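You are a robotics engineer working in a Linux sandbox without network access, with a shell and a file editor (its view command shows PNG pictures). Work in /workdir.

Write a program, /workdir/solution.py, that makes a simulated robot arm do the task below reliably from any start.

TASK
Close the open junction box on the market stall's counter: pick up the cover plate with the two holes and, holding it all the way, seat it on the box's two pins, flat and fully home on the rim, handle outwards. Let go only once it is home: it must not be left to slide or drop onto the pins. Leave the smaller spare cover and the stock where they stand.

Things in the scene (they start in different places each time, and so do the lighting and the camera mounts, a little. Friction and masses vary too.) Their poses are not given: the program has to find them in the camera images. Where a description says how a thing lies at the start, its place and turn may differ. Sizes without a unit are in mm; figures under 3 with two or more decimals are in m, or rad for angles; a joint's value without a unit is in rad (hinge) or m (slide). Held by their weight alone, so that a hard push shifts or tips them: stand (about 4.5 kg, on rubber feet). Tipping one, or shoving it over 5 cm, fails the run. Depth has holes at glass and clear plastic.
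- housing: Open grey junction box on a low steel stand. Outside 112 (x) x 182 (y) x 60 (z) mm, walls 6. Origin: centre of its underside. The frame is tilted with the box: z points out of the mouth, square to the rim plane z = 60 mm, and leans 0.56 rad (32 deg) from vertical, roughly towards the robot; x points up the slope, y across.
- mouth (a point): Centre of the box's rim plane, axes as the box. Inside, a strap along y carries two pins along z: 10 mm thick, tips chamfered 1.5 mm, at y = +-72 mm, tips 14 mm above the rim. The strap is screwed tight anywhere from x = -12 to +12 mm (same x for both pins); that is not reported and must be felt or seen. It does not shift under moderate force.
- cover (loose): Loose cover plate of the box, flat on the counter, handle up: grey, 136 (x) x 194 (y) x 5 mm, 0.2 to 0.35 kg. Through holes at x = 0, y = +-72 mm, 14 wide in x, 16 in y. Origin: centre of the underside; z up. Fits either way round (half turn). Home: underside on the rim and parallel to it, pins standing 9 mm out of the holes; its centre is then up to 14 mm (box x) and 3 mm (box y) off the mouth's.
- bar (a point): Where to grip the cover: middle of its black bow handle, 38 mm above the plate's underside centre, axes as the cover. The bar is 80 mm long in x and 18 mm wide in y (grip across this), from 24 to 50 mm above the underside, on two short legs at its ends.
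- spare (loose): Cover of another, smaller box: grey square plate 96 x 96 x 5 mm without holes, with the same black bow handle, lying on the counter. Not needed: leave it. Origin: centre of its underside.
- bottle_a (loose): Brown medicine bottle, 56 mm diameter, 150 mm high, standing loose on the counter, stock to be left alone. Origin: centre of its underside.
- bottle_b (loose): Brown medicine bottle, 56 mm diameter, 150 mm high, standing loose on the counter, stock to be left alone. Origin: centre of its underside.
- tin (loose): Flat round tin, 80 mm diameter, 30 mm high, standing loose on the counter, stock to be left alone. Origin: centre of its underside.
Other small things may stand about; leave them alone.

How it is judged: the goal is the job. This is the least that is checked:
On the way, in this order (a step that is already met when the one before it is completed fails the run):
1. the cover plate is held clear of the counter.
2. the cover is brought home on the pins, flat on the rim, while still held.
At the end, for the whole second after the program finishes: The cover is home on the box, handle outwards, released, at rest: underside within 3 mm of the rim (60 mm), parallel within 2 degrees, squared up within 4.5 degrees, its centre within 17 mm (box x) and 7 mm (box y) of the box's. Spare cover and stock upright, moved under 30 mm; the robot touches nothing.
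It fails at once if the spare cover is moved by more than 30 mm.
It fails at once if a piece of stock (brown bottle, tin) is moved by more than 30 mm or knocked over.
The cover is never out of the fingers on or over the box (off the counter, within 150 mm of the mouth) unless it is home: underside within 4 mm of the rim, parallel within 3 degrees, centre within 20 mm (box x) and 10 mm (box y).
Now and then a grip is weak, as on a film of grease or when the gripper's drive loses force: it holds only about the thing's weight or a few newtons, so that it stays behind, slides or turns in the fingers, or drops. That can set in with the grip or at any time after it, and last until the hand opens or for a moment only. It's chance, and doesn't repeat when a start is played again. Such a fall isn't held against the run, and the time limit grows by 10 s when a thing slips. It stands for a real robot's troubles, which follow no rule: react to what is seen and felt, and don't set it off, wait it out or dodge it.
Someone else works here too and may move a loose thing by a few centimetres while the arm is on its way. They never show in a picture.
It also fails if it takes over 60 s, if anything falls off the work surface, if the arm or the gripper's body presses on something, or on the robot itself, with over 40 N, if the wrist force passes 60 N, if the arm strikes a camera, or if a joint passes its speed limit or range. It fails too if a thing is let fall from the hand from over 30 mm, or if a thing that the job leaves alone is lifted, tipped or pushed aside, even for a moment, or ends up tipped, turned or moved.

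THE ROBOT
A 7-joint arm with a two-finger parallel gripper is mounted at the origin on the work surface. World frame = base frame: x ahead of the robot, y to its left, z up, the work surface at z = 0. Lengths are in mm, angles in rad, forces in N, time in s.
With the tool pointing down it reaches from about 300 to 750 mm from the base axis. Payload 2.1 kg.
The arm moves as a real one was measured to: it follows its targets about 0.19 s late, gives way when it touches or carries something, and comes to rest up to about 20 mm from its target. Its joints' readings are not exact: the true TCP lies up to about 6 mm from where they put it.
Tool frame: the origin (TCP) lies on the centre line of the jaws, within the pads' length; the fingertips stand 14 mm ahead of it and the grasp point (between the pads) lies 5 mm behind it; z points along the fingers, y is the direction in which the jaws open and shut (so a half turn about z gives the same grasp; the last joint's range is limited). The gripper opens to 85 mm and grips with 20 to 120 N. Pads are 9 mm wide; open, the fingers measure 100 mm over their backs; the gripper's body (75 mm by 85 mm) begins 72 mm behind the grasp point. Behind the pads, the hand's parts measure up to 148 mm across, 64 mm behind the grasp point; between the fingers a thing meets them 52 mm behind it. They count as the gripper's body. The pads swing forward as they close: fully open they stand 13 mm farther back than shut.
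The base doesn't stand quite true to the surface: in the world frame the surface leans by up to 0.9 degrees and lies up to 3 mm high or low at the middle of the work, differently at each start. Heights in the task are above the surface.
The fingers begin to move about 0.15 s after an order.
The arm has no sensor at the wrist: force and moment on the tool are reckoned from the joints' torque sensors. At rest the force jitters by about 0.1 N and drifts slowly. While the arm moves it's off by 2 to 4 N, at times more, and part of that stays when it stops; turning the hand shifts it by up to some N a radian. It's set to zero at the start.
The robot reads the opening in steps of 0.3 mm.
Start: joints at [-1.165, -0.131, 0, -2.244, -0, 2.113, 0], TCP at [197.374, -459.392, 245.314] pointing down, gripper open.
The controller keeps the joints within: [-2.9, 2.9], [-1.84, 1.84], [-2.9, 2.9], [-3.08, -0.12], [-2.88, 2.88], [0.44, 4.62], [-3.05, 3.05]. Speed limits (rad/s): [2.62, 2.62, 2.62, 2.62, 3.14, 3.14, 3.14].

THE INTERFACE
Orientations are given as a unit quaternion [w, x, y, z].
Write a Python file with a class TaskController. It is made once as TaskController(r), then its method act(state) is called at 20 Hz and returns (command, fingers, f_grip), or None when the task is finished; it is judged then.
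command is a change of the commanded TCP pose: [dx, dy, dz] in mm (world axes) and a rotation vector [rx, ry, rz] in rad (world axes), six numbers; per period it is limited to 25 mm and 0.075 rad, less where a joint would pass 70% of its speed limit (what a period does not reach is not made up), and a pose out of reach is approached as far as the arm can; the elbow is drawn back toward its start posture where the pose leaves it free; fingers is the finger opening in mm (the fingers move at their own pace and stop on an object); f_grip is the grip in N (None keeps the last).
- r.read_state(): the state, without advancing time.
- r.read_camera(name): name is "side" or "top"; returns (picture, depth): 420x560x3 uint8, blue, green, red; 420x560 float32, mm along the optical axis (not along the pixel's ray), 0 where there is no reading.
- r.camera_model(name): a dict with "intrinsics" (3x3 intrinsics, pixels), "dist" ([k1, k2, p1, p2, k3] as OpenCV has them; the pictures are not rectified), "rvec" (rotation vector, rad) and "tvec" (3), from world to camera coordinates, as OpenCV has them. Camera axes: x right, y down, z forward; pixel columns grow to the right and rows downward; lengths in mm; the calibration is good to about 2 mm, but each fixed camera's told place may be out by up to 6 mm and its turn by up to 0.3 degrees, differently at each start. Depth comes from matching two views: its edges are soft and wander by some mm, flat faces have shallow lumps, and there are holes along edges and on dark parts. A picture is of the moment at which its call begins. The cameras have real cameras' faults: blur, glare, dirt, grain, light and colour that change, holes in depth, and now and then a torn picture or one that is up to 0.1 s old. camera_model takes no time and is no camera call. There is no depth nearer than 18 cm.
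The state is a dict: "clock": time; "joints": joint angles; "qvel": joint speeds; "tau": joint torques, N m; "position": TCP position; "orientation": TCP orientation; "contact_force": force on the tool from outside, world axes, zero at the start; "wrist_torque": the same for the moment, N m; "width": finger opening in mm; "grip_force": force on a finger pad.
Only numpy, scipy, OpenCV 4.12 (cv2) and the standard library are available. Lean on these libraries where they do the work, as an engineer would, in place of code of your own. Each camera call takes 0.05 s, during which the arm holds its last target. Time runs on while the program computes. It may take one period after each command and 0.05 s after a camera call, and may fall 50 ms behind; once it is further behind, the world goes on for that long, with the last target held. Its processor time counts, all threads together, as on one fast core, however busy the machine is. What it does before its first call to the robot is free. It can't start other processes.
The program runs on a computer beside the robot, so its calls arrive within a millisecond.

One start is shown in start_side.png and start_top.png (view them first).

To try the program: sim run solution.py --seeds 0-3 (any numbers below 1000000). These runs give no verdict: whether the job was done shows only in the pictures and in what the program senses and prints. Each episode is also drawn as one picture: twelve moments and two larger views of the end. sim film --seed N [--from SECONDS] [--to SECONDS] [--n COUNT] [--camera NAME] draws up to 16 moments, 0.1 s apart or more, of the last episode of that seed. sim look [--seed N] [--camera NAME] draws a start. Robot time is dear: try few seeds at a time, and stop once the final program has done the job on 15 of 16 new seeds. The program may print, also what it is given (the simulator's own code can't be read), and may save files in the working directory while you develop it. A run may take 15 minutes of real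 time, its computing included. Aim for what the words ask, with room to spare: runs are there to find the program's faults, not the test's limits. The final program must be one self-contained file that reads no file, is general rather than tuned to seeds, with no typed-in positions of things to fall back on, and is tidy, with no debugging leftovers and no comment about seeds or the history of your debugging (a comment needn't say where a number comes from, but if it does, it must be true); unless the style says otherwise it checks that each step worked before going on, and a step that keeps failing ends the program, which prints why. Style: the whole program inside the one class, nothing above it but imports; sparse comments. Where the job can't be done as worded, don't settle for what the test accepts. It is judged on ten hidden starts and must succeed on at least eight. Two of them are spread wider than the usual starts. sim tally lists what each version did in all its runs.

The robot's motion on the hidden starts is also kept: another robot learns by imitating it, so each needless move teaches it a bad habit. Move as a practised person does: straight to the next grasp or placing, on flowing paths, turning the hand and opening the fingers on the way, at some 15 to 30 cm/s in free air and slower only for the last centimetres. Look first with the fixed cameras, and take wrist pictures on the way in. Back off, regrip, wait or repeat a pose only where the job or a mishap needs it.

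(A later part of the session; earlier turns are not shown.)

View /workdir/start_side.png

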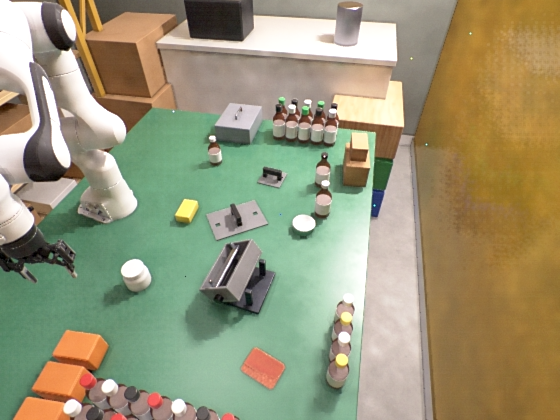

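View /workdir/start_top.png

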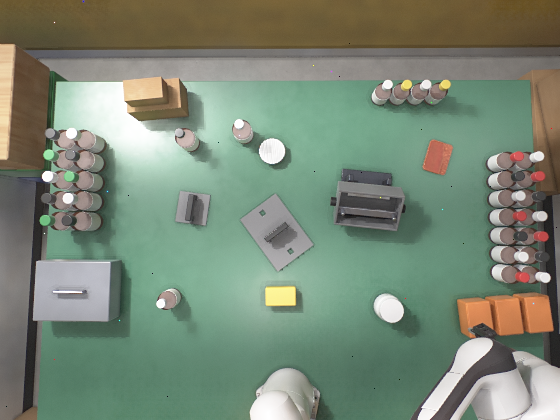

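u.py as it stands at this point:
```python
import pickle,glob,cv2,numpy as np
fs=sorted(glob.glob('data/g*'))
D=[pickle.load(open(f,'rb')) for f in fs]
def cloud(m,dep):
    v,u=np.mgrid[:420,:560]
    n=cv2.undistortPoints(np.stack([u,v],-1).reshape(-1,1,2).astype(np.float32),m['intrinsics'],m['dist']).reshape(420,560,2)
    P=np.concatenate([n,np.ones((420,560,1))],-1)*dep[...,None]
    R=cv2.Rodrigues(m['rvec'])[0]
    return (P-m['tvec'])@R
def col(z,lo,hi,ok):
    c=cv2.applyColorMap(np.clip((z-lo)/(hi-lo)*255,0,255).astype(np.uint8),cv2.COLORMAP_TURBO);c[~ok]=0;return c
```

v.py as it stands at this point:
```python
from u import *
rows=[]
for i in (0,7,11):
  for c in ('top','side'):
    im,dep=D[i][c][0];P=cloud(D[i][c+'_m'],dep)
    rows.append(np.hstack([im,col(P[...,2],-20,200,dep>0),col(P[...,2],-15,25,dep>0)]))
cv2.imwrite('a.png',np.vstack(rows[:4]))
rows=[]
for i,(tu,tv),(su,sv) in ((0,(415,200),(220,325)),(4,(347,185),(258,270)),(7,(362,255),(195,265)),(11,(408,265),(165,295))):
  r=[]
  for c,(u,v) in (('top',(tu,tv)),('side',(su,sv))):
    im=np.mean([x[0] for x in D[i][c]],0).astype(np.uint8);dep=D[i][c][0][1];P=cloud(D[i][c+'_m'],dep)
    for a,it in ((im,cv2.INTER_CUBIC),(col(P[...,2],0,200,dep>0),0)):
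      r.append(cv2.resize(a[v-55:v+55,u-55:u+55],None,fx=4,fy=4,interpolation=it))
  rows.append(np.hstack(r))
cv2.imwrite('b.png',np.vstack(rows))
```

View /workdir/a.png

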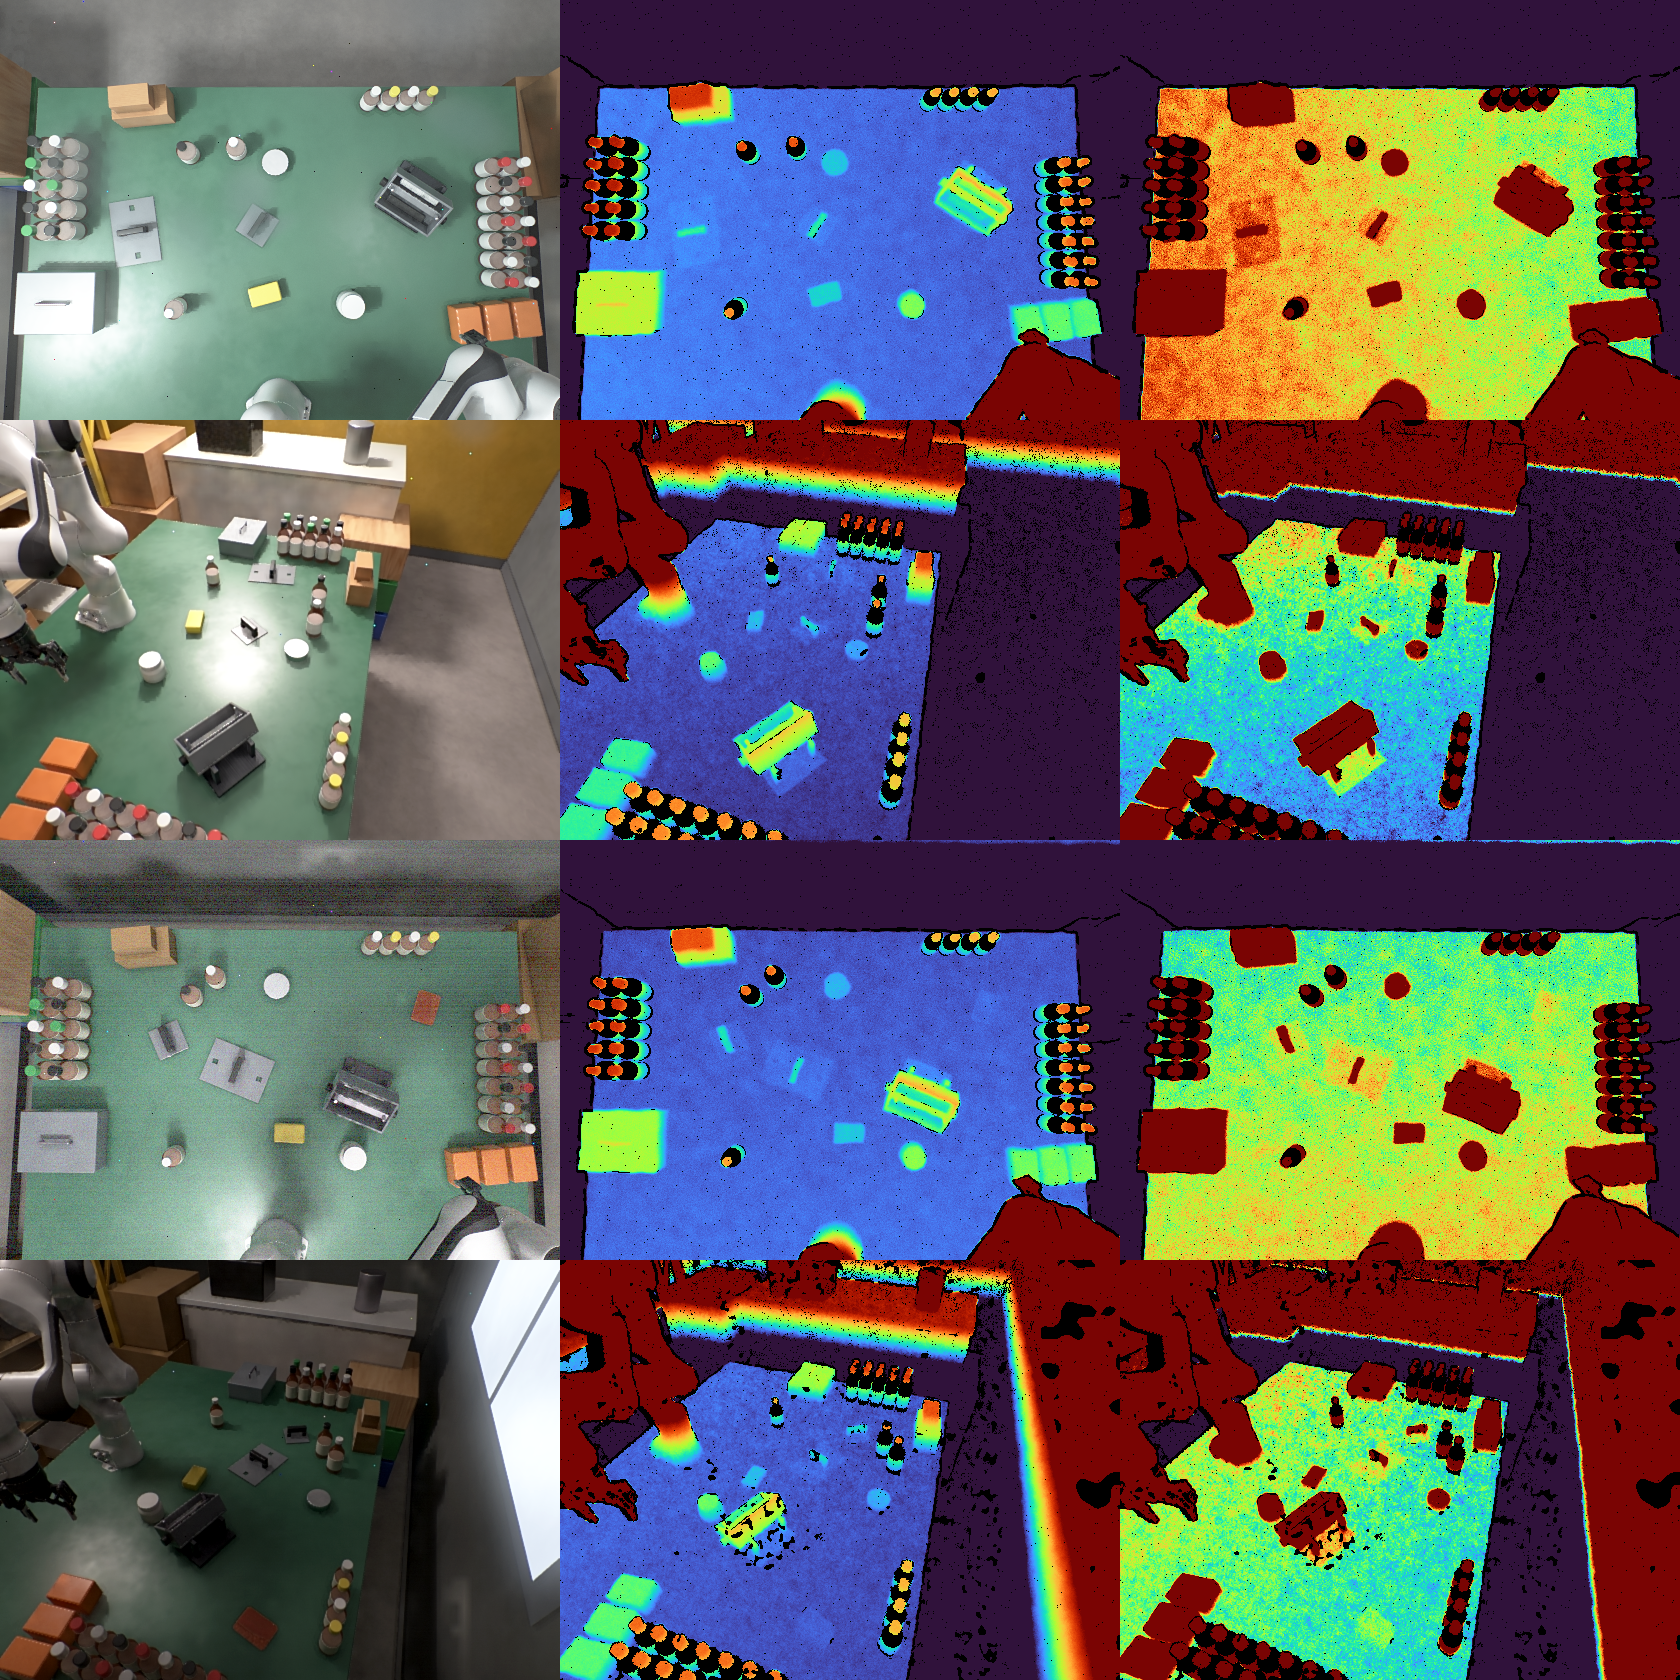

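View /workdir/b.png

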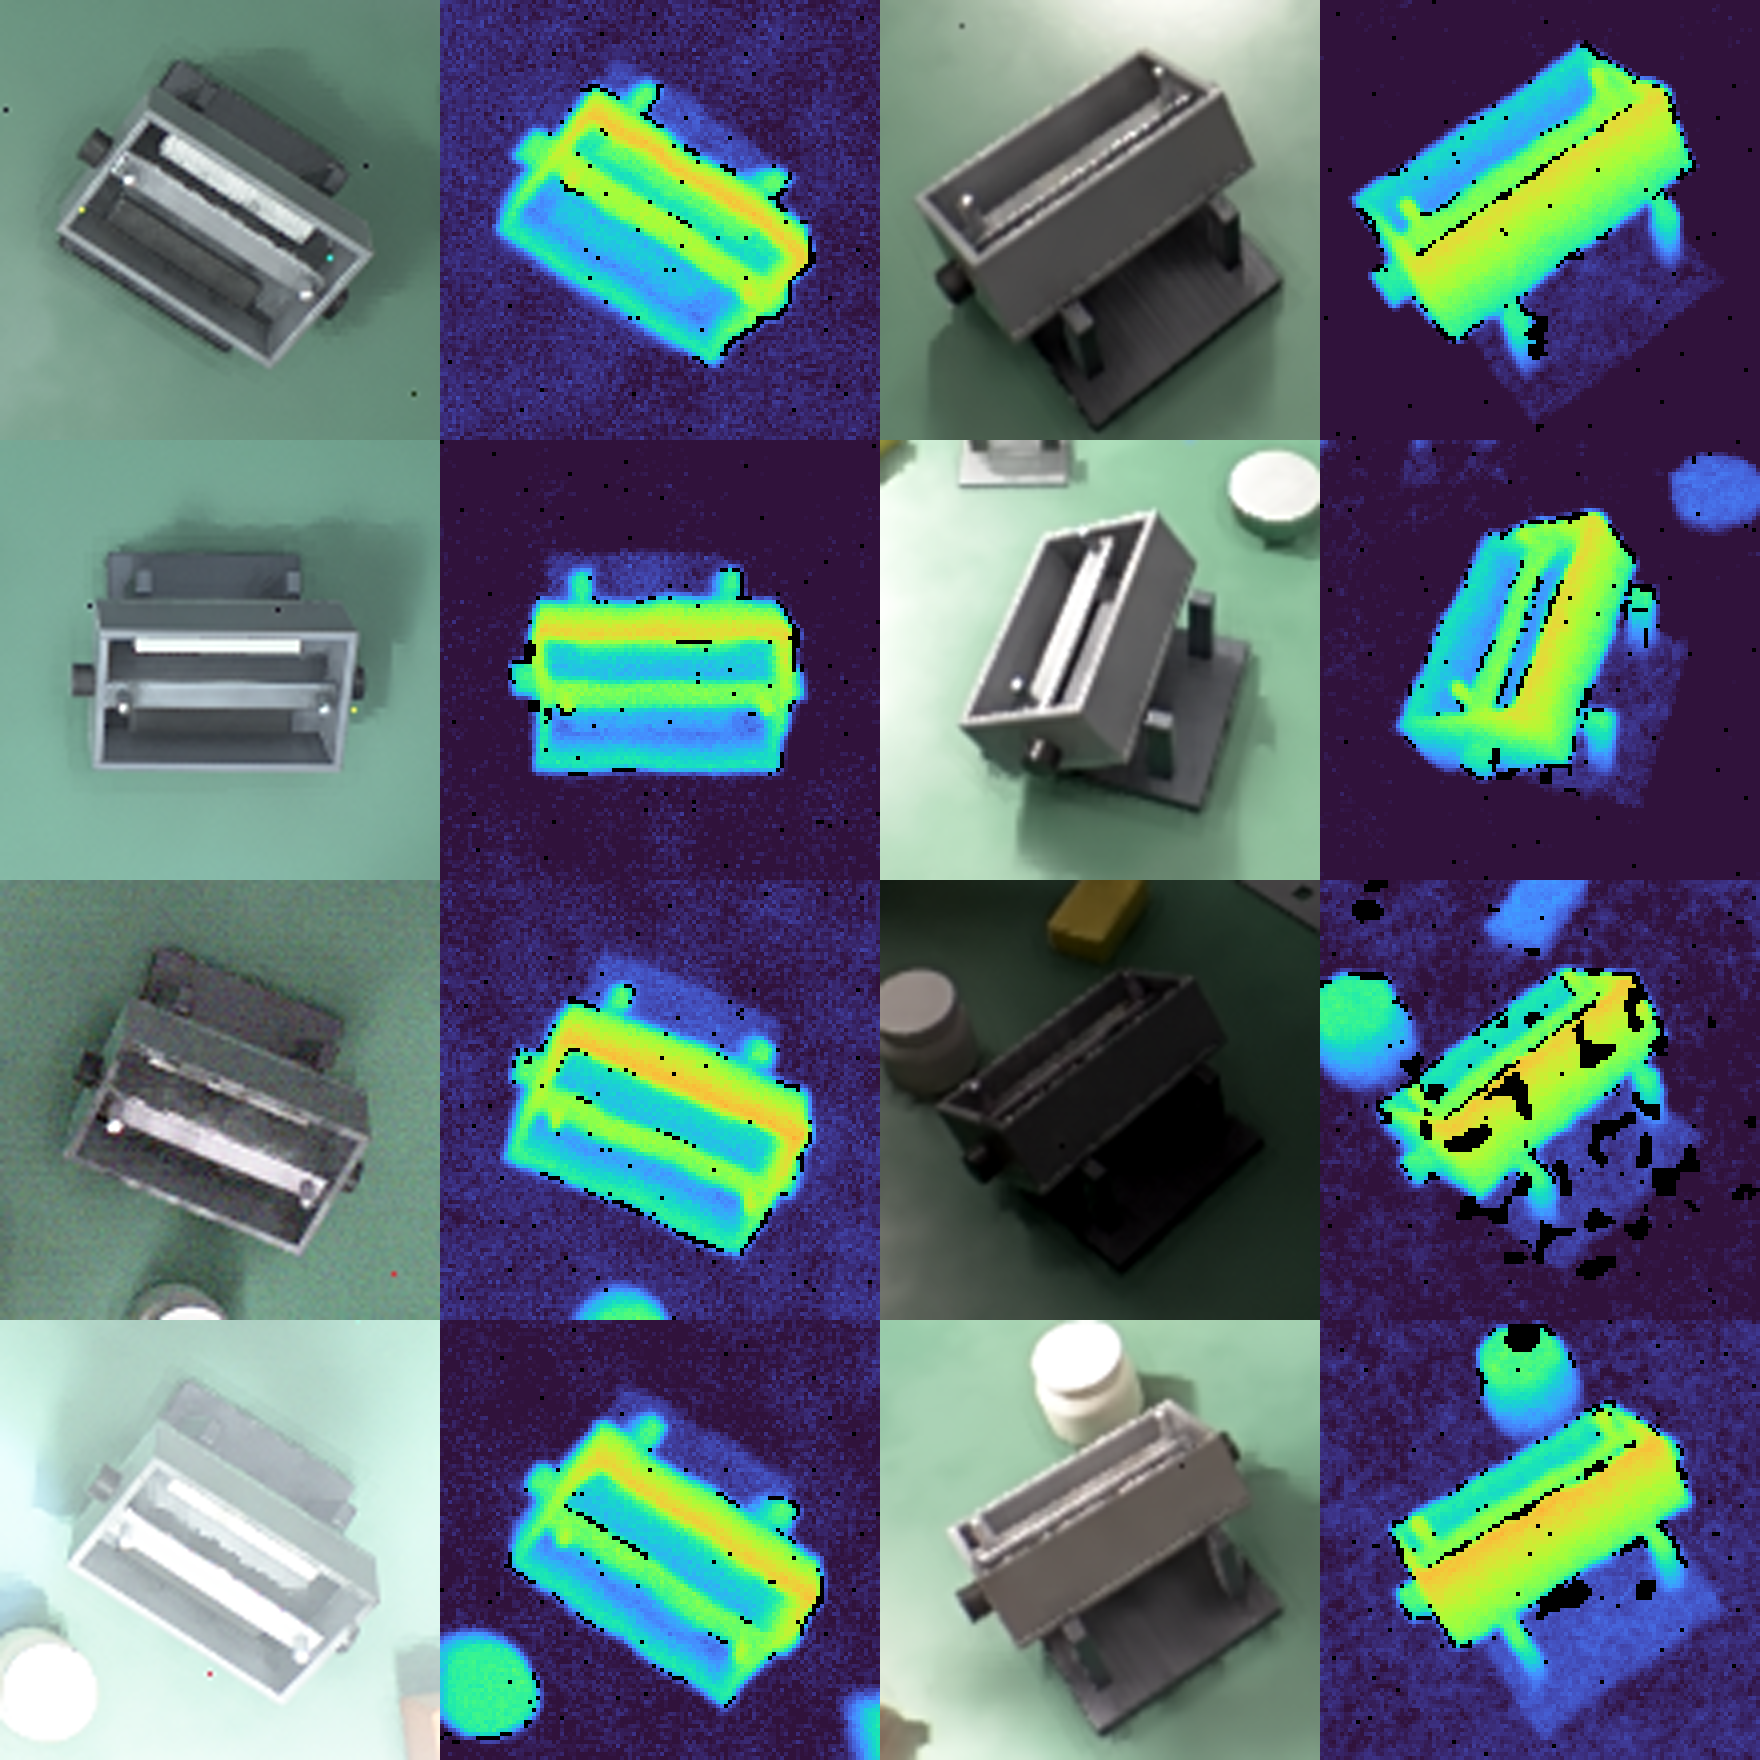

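```bash
cd /workdir; cat > v.py <<'E'
from u import *
for i,d in enumerate(D):
  o=[]
  for c in ('top','side'):
    dep=d[c][0][1];P=cloud(d[c+'_m'],dep)[dep>0]
    P=P[(P[:,0]>150)&(P[:,0]<800)&(abs(P[:,1])<550)&(abs(P[:,2])<35)]
    A=np.c_[P[:,0]-500,P[:,1],np.ones(len(P))];k=np.ones(len(P),bool)
    for t in (12,7,5,5):
      w=np.linalg.lstsq(A[k],P[k,2],rcond=None)[0];k=abs(A@w-P[:,2])<t
    A2=np.c_[A,(A[:,0]/300)**2,(A[:,1]/500)**2,A[:,0]*A[:,1]/15e4]
    w2=np.linalg.lstsq(A2[k],P[k,2],rcond=None)[0]
    a,b=d[c][0][1],d[c][1][1];m=(a>0)&(b>0)&(a<1400)
    o.append('%s tilt %5.2f %5.2f z %5.1f sd %.1f quad %s tsd %.1f'%(c,*np.degrees(w[:2]),w[2],np.std((A@w-P[:,2])[k]),w2[3:].round(1),1.48*np.median(abs(a-b)[m])/1.41))
  print(i,*o)
rows=[]
for i,(tu,tv),(su,sv) in ((0,(135,232),(272,155)),(5,(265,212),(258,220)),(10,(235,185),(285,208)),(11,(245,205),(278,210))):
  r=[]
  for c,(u,v) in (('top',(tu,tv)),('side',(su,sv))):
    im=D[i][c][0][0];dep=D[i][c][0][1];P=cloud(D[i][c+'_m'],dep)
    for a,it in ((im,cv2.INTER_CUBIC),(col(P[...,2],-10,60,dep>0),0)):
      r.append(cv2.resize(a[v-55:v+55,u-55:u+55],None,fx=4,fy=4,interpolation=it))
  rows.append(np.hstack(r))
cv2.imwrite('b.png',np.vstack(rows))
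E
python3 v.py
```

View /workdir/b.png

```text
0 top tilt -0.06  0.60 z   9.2 sd 2.4 quad [-0.1  0.3  0.1] tsd 2.7 side tilt -0.28  0.63 z  -1.1 sd 2.3 quad [0.1 0.1 0.2] tsd 2.5
1 top tilt  0.35  0.63 z  -0.2 sd 2.4 quad [-0.2 -0.1 -0. ] tsd 2.7 side tilt  0.42  0.70 z  -3.7 sd 2.3 quad [-0.2  0.1 -0.1] tsd 2.6
2 top tilt  0.82  0.10 z   1.8 sd 2.4 quad [-0.  -0.  -0.2] tsd 2.7 side tilt  0.89 -0.02 z  -8.6 sd 2.3 quad [-0.3  0.4  0. ] tsd 2.6
3 top tilt -0.59 -0.13 z  -1.5 sd 2.4 quad [-0.3  0.2 -0.3] tsd 2.7 side tilt -0.66  0.04 z   3.9 sd 2.3 quad [ 0.   0.1 -0.2] tsd 2.6
4 top tilt -0.79  0.23 z   1.0 sd 2.4 quad [-0.3  0.1 -0. ] tsd 2.7 side tilt -0.80 -0.06 z  -2.1 sd 2.3 quad [-0.1  0.3 -0.1] tsd 2.7
5 top tilt -0.03  0.78 z  -0.8 sd 2.4 quad [-0.2  0.1 -0. ] tsd 2.7 side tilt  0.03  0.93 z  -1.3 sd 2.3 quad [-0.1 -0.1 -0.2] tsd 2.5
6 top tilt  0.59  0.67 z  -0.8 sd 2.4 quad [-0.1 -0.1 -0. ] tsd 2.7 side tilt  0.41  0.73 z   4.1 sd 2.3 quad [-0.3 -0.2 -0. ] tsd 2.5
7 top tilt -0.56 -0.09 z   4.6 sd 2.4 quad [-0.2  0.1  0. ] tsd 2.7 side tilt -0.43  0.12 z   1.3 sd 2.3 quad [-0.2 -0.1 -0.2] tsd 2.5
8 top tilt -0.28 -0.07 z   4.5 sd 2.4 quad [ 0.  -0.2 -0. ] tsd 2.8 side tilt -0.42 -0.22 z   1.0 sd 2.3 quad [ 0.  -0.2 -0.2] tsd 2.5
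9 top tilt -0.65  0.57 z  -0.3 sd 2.4 quad [-0.4 -0.1 -0.1] tsd 2.8 side tilt -0.75  0.58 z   5.7 sd 2.3 quad [-0.3  0.2  0.1] tsd 2.6
10 top tilt -0.49 -0.34 z   0.0 sd 2.4 quad [ 0. -0. -0.] tsd 2.7 side tilt -0.67 -0.02 z  -1.6 sd 2.3 quad [-0.  0. -0.] tsd 2.6
11 top tilt  0.13 -0.35 z  -0.3 sd 2.4 quad [-0.1 -0.1 -0.2] tsd 2.7 side tilt  0.34 -0.20 z   5.2 sd 2.3 quad [ 0.1  0.1 -0.1] tsd 2.6
```

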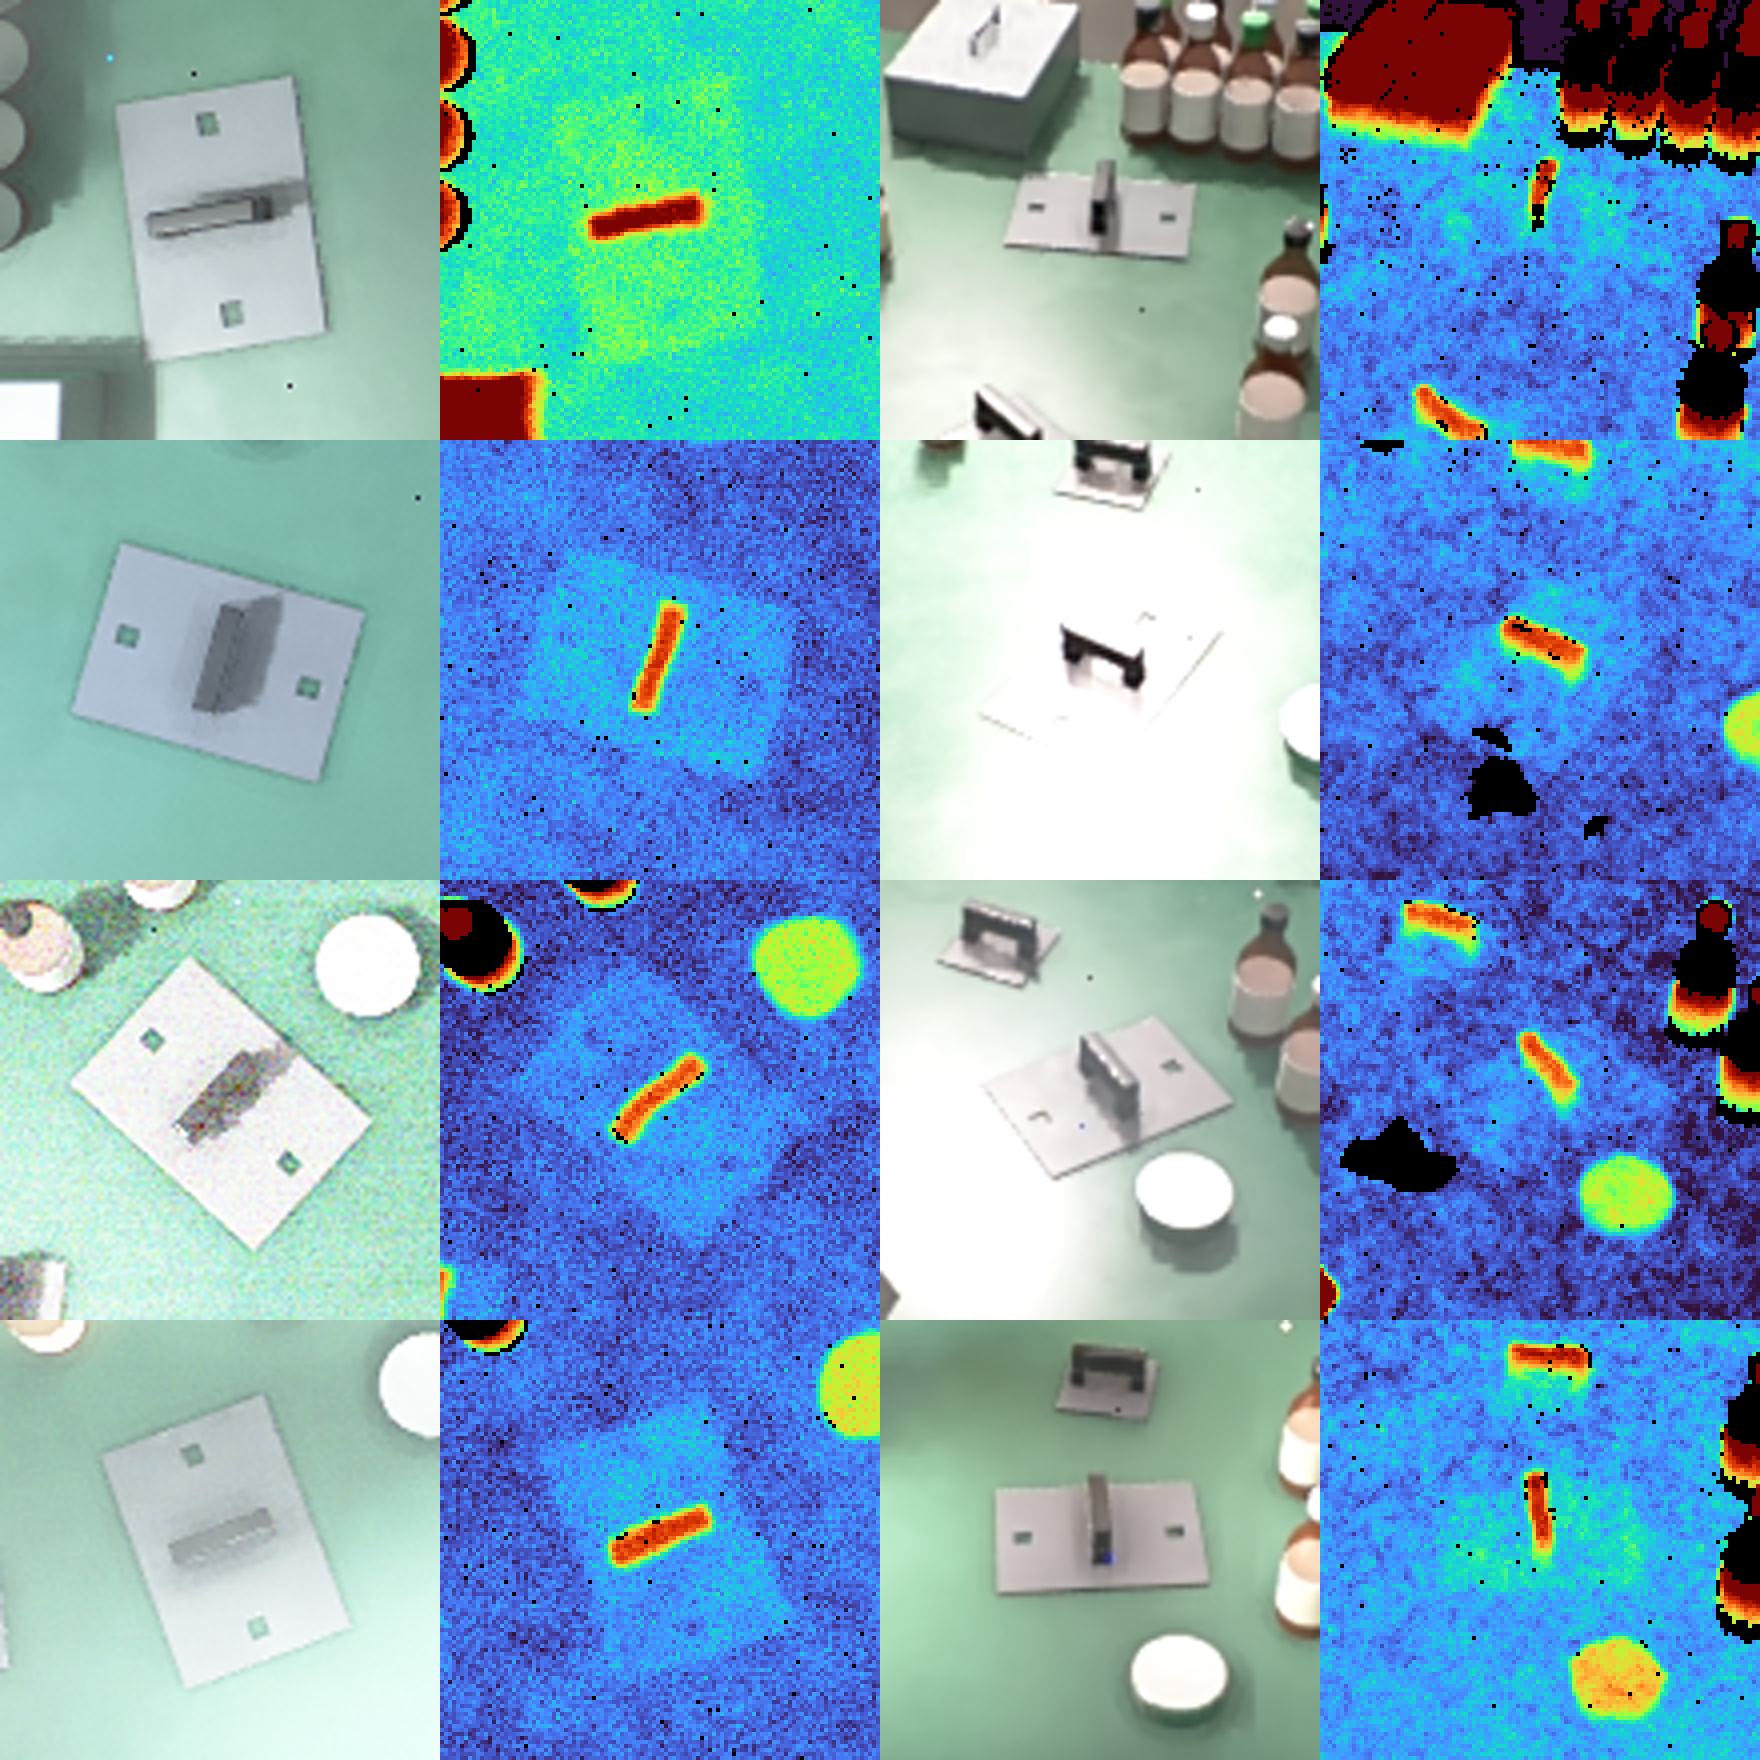

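```bash
cd /workdir; cat > p.py <<'E'
from u import *
from scipy.spatial.transform import Rotation as Rot
from scipy.optimize import minimize
import time
def view(d,c):
    m=d[c+'_m'];deps=np.array([x[1] for x in d[c]]);n=(deps>0).sum(0);dep=deps.sum(0)/np.maximum(n,1)
    P=cloud(m,dep);Q=P[dep>0]
    Q=Q[(Q[:,0]>150)&(Q[:,0]<800)&(abs(Q[:,1])<550)&(abs(Q[:,2])<35)][::5]
    A=np.c_[Q[:,0]-500,Q[:,1],np.ones(len(Q))];k=np.ones(len(Q),bool)
    for t in (12,7,4,4):
      w=np.linalg.lstsq(A[k],Q[k,2],rcond=None)[0];k=abs(A@w-Q[:,2])<t
    L=Rot.from_rotvec([w[1],-w[0],0]).as_matrix();o=np.array([500,0,w[2]])
    R=cv2.Rodrigues(m['rvec'])[0]
    t=m['tvec']+R@(o-L@[500,0,0]);R=R@L
    m2=dict(m,rvec=cv2.Rodrigues(R)[0].ravel(),tvec=t)
    return dict(m2,img=np.mean([x[0] for x in d[c]],0).astype(np.float32),dep=dep.astype(np.float32),P=cloud(m2,dep),R=R)
def proj(v,X): return cv2.projectPoints(X.reshape(-1,3),v['rvec'],v['tvec'],v['intrinsics'],v['dist'])[0].reshape(X.shape[:-1]+(2,)).astype(np.float32)
def samp(a,uv,it=cv2.INTER_CUBIC): return cv2.remap(a,uv,None,it)
def BR(yaw): return Rot.from_euler('ZY',[yaw,-0.56]).as_matrix()
def hmap(v,res=4):
    P=v['P'][v['dep']>0];i=np.round((P[:,:2]-[150,-650])/res).astype(int);H=np.full((700//res,1300//res),-5,np.float32)
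    k=(i>=0).all(1)&(i<H.shape).all(1);np.maximum.at(H,tuple(i[k].T),P[k,2]);return H
def coarse(v):
    H=np.clip(cv2.morphologyEx(hmap(v),cv2.MORPH_CLOSE,np.ones((3,3))),0,170)
    g=np.mgrid[-32:33,-32:33]*4.;best=[]
    for yaw in np.radians(np.arange(-90,90,6)):
        a=g[0]*np.cos(yaw)+g[1]*np.sin(yaw);b=-g[0]*np.sin(yaw)+g[1]*np.cos(yaw)
        c,s=np.cos(.56),np.sin(.56)
        T=np.where((abs(b)<91)&(a>-56*c)&(a<56*c+60*s),np.minimum(105+a*s/c,105+56*s-(a-56*c)*c/s),0)
        T-=45*((abs(b)<85)&(abs(a)<50*c)&(abs(a)>10))
        r=cv2.matchTemplate(H,cv2.GaussianBlur(T.astype(np.float32),(0,0),1),cv2.TM_CCOEFF_NORMED)
        _,mx,_,l=cv2.minMaxLoc(r);best.append((mx,150+4*(l[1]+32),-650+4*(l[0]+32),yaw))
    return max(best)
def rim(v,q,h):
    gray=v['img'].mean(2)
    ty=np.linspace(-80,80,50);tx=np.linspace(-46,46,30)
    def ring(o): return np.vstack([np.c_[ty*0+s*(53+o),ty,ty*0] for s in(1,-1)]+[np.c_[tx,tx*0+s*(88+o),tx*0] for s in(1,-1)])
    X=np.array([ring(o) for o in(-6,0,6)])
    def f(q):
        I=samp(gray,proj(v,X@BR(q[2]/100).T+[q[0],q[1],h]));r=2*I[1]-I[0]-I[2];return -np.mean(r)
    c=[np.array(q)+[a,b,c] for a in range(-9,10,3) for b in range(-9,10,3) for c in (-6,-3,0,3,6)]
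    q=min(c,key=f)
    r=minimize(f,q,method='Nelder-Mead',options=dict(initial_simplex=q+np.vstack([np.zeros(3),np.eye(3)]),xatol=.05))
    return r.x,r.fun
if __name__=='__main__':
  rows=[];out=[]
  for d in D:
    v=view(d,'top');c=coarse(v);q,f=rim(v,[c[1],c[2],c[3]*100],105);print(np.round(c,2),q.round(1),round(f))
    g=np.mgrid[80:-80:-.5,110:-110:-.5];R=BR(q[2]/100);p=np.array([q[0],q[1],105]);out.append(q)
    uv=proj(v,np.stack([g[0],g[1],g[0]*0],-1)@R.T+p)
    im=samp(v['img'],uv);im=np.clip((im-im.min())/(im.max()-im.min())*255,0,255).astype(np.uint8)
    Z=samp(((v['P']-p)@R)[...,2].astype(np.float32),uv,0)
    rows.append(np.hstack([im,col(Z,-70,20,Z<100)]))
  pickle.dump(out,open('q.pk','wb'))
  cv2.imwrite('a.png',np.vstack([np.hstack(rows[i*2:i*2+2]) for i in range(6)]))
E
python3 p.py
```

View /workdir/a.png

```text
[   0.9   574.   -382.     -0.63] [ 570.1 -373.4  -59.1] -130
[   0.81  422.   -390.     -0.63] [ 411.5 -386.4  -54.5] -76
[ 7.2e-01  3.9e+02 -2.1e+02 -3.1e-01] [ 385.7 -209.1  -25.1] -88
[ 9.10e-01  5.38e+02 -2.10e+02 -5.20e-01] [ 534.5 -201.8  -56.2] -106
[   0.91  594.   -186.      0.  ] [ 591.7 -182.4   -2.6] -116
[ 8.90e-01  4.86e+02 -3.58e+02 -4.20e-01] [ 487.1 -350.4  -43.1] -113
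[ 8.90e-01  6.26e+02 -2.70e+02 -4.20e-01] [ 624.6 -262.6  -46.1] -100
[   0.86  410.   -238.     -0.42] [ 406.1 -235.   -37.7] -100
[ 9.10e-01  5.30e+02 -2.46e+02 -1.00e-01] [ 528.5 -242.5  -13.1] -104
[ 9.00e-01  5.38e+02 -2.58e+02 -5.20e-01] [ 537.1 -253.   -51.3] -182
[ 8.9e-01  4.9e+02 -2.7e+02 -1.0e-01] [ 488.2 -263.7  -13.5] -142
[ 6.10e-01  6.50e+02 -4.62e+02  1.05e+00] [ 658.8 -462.   104.3] -2
```

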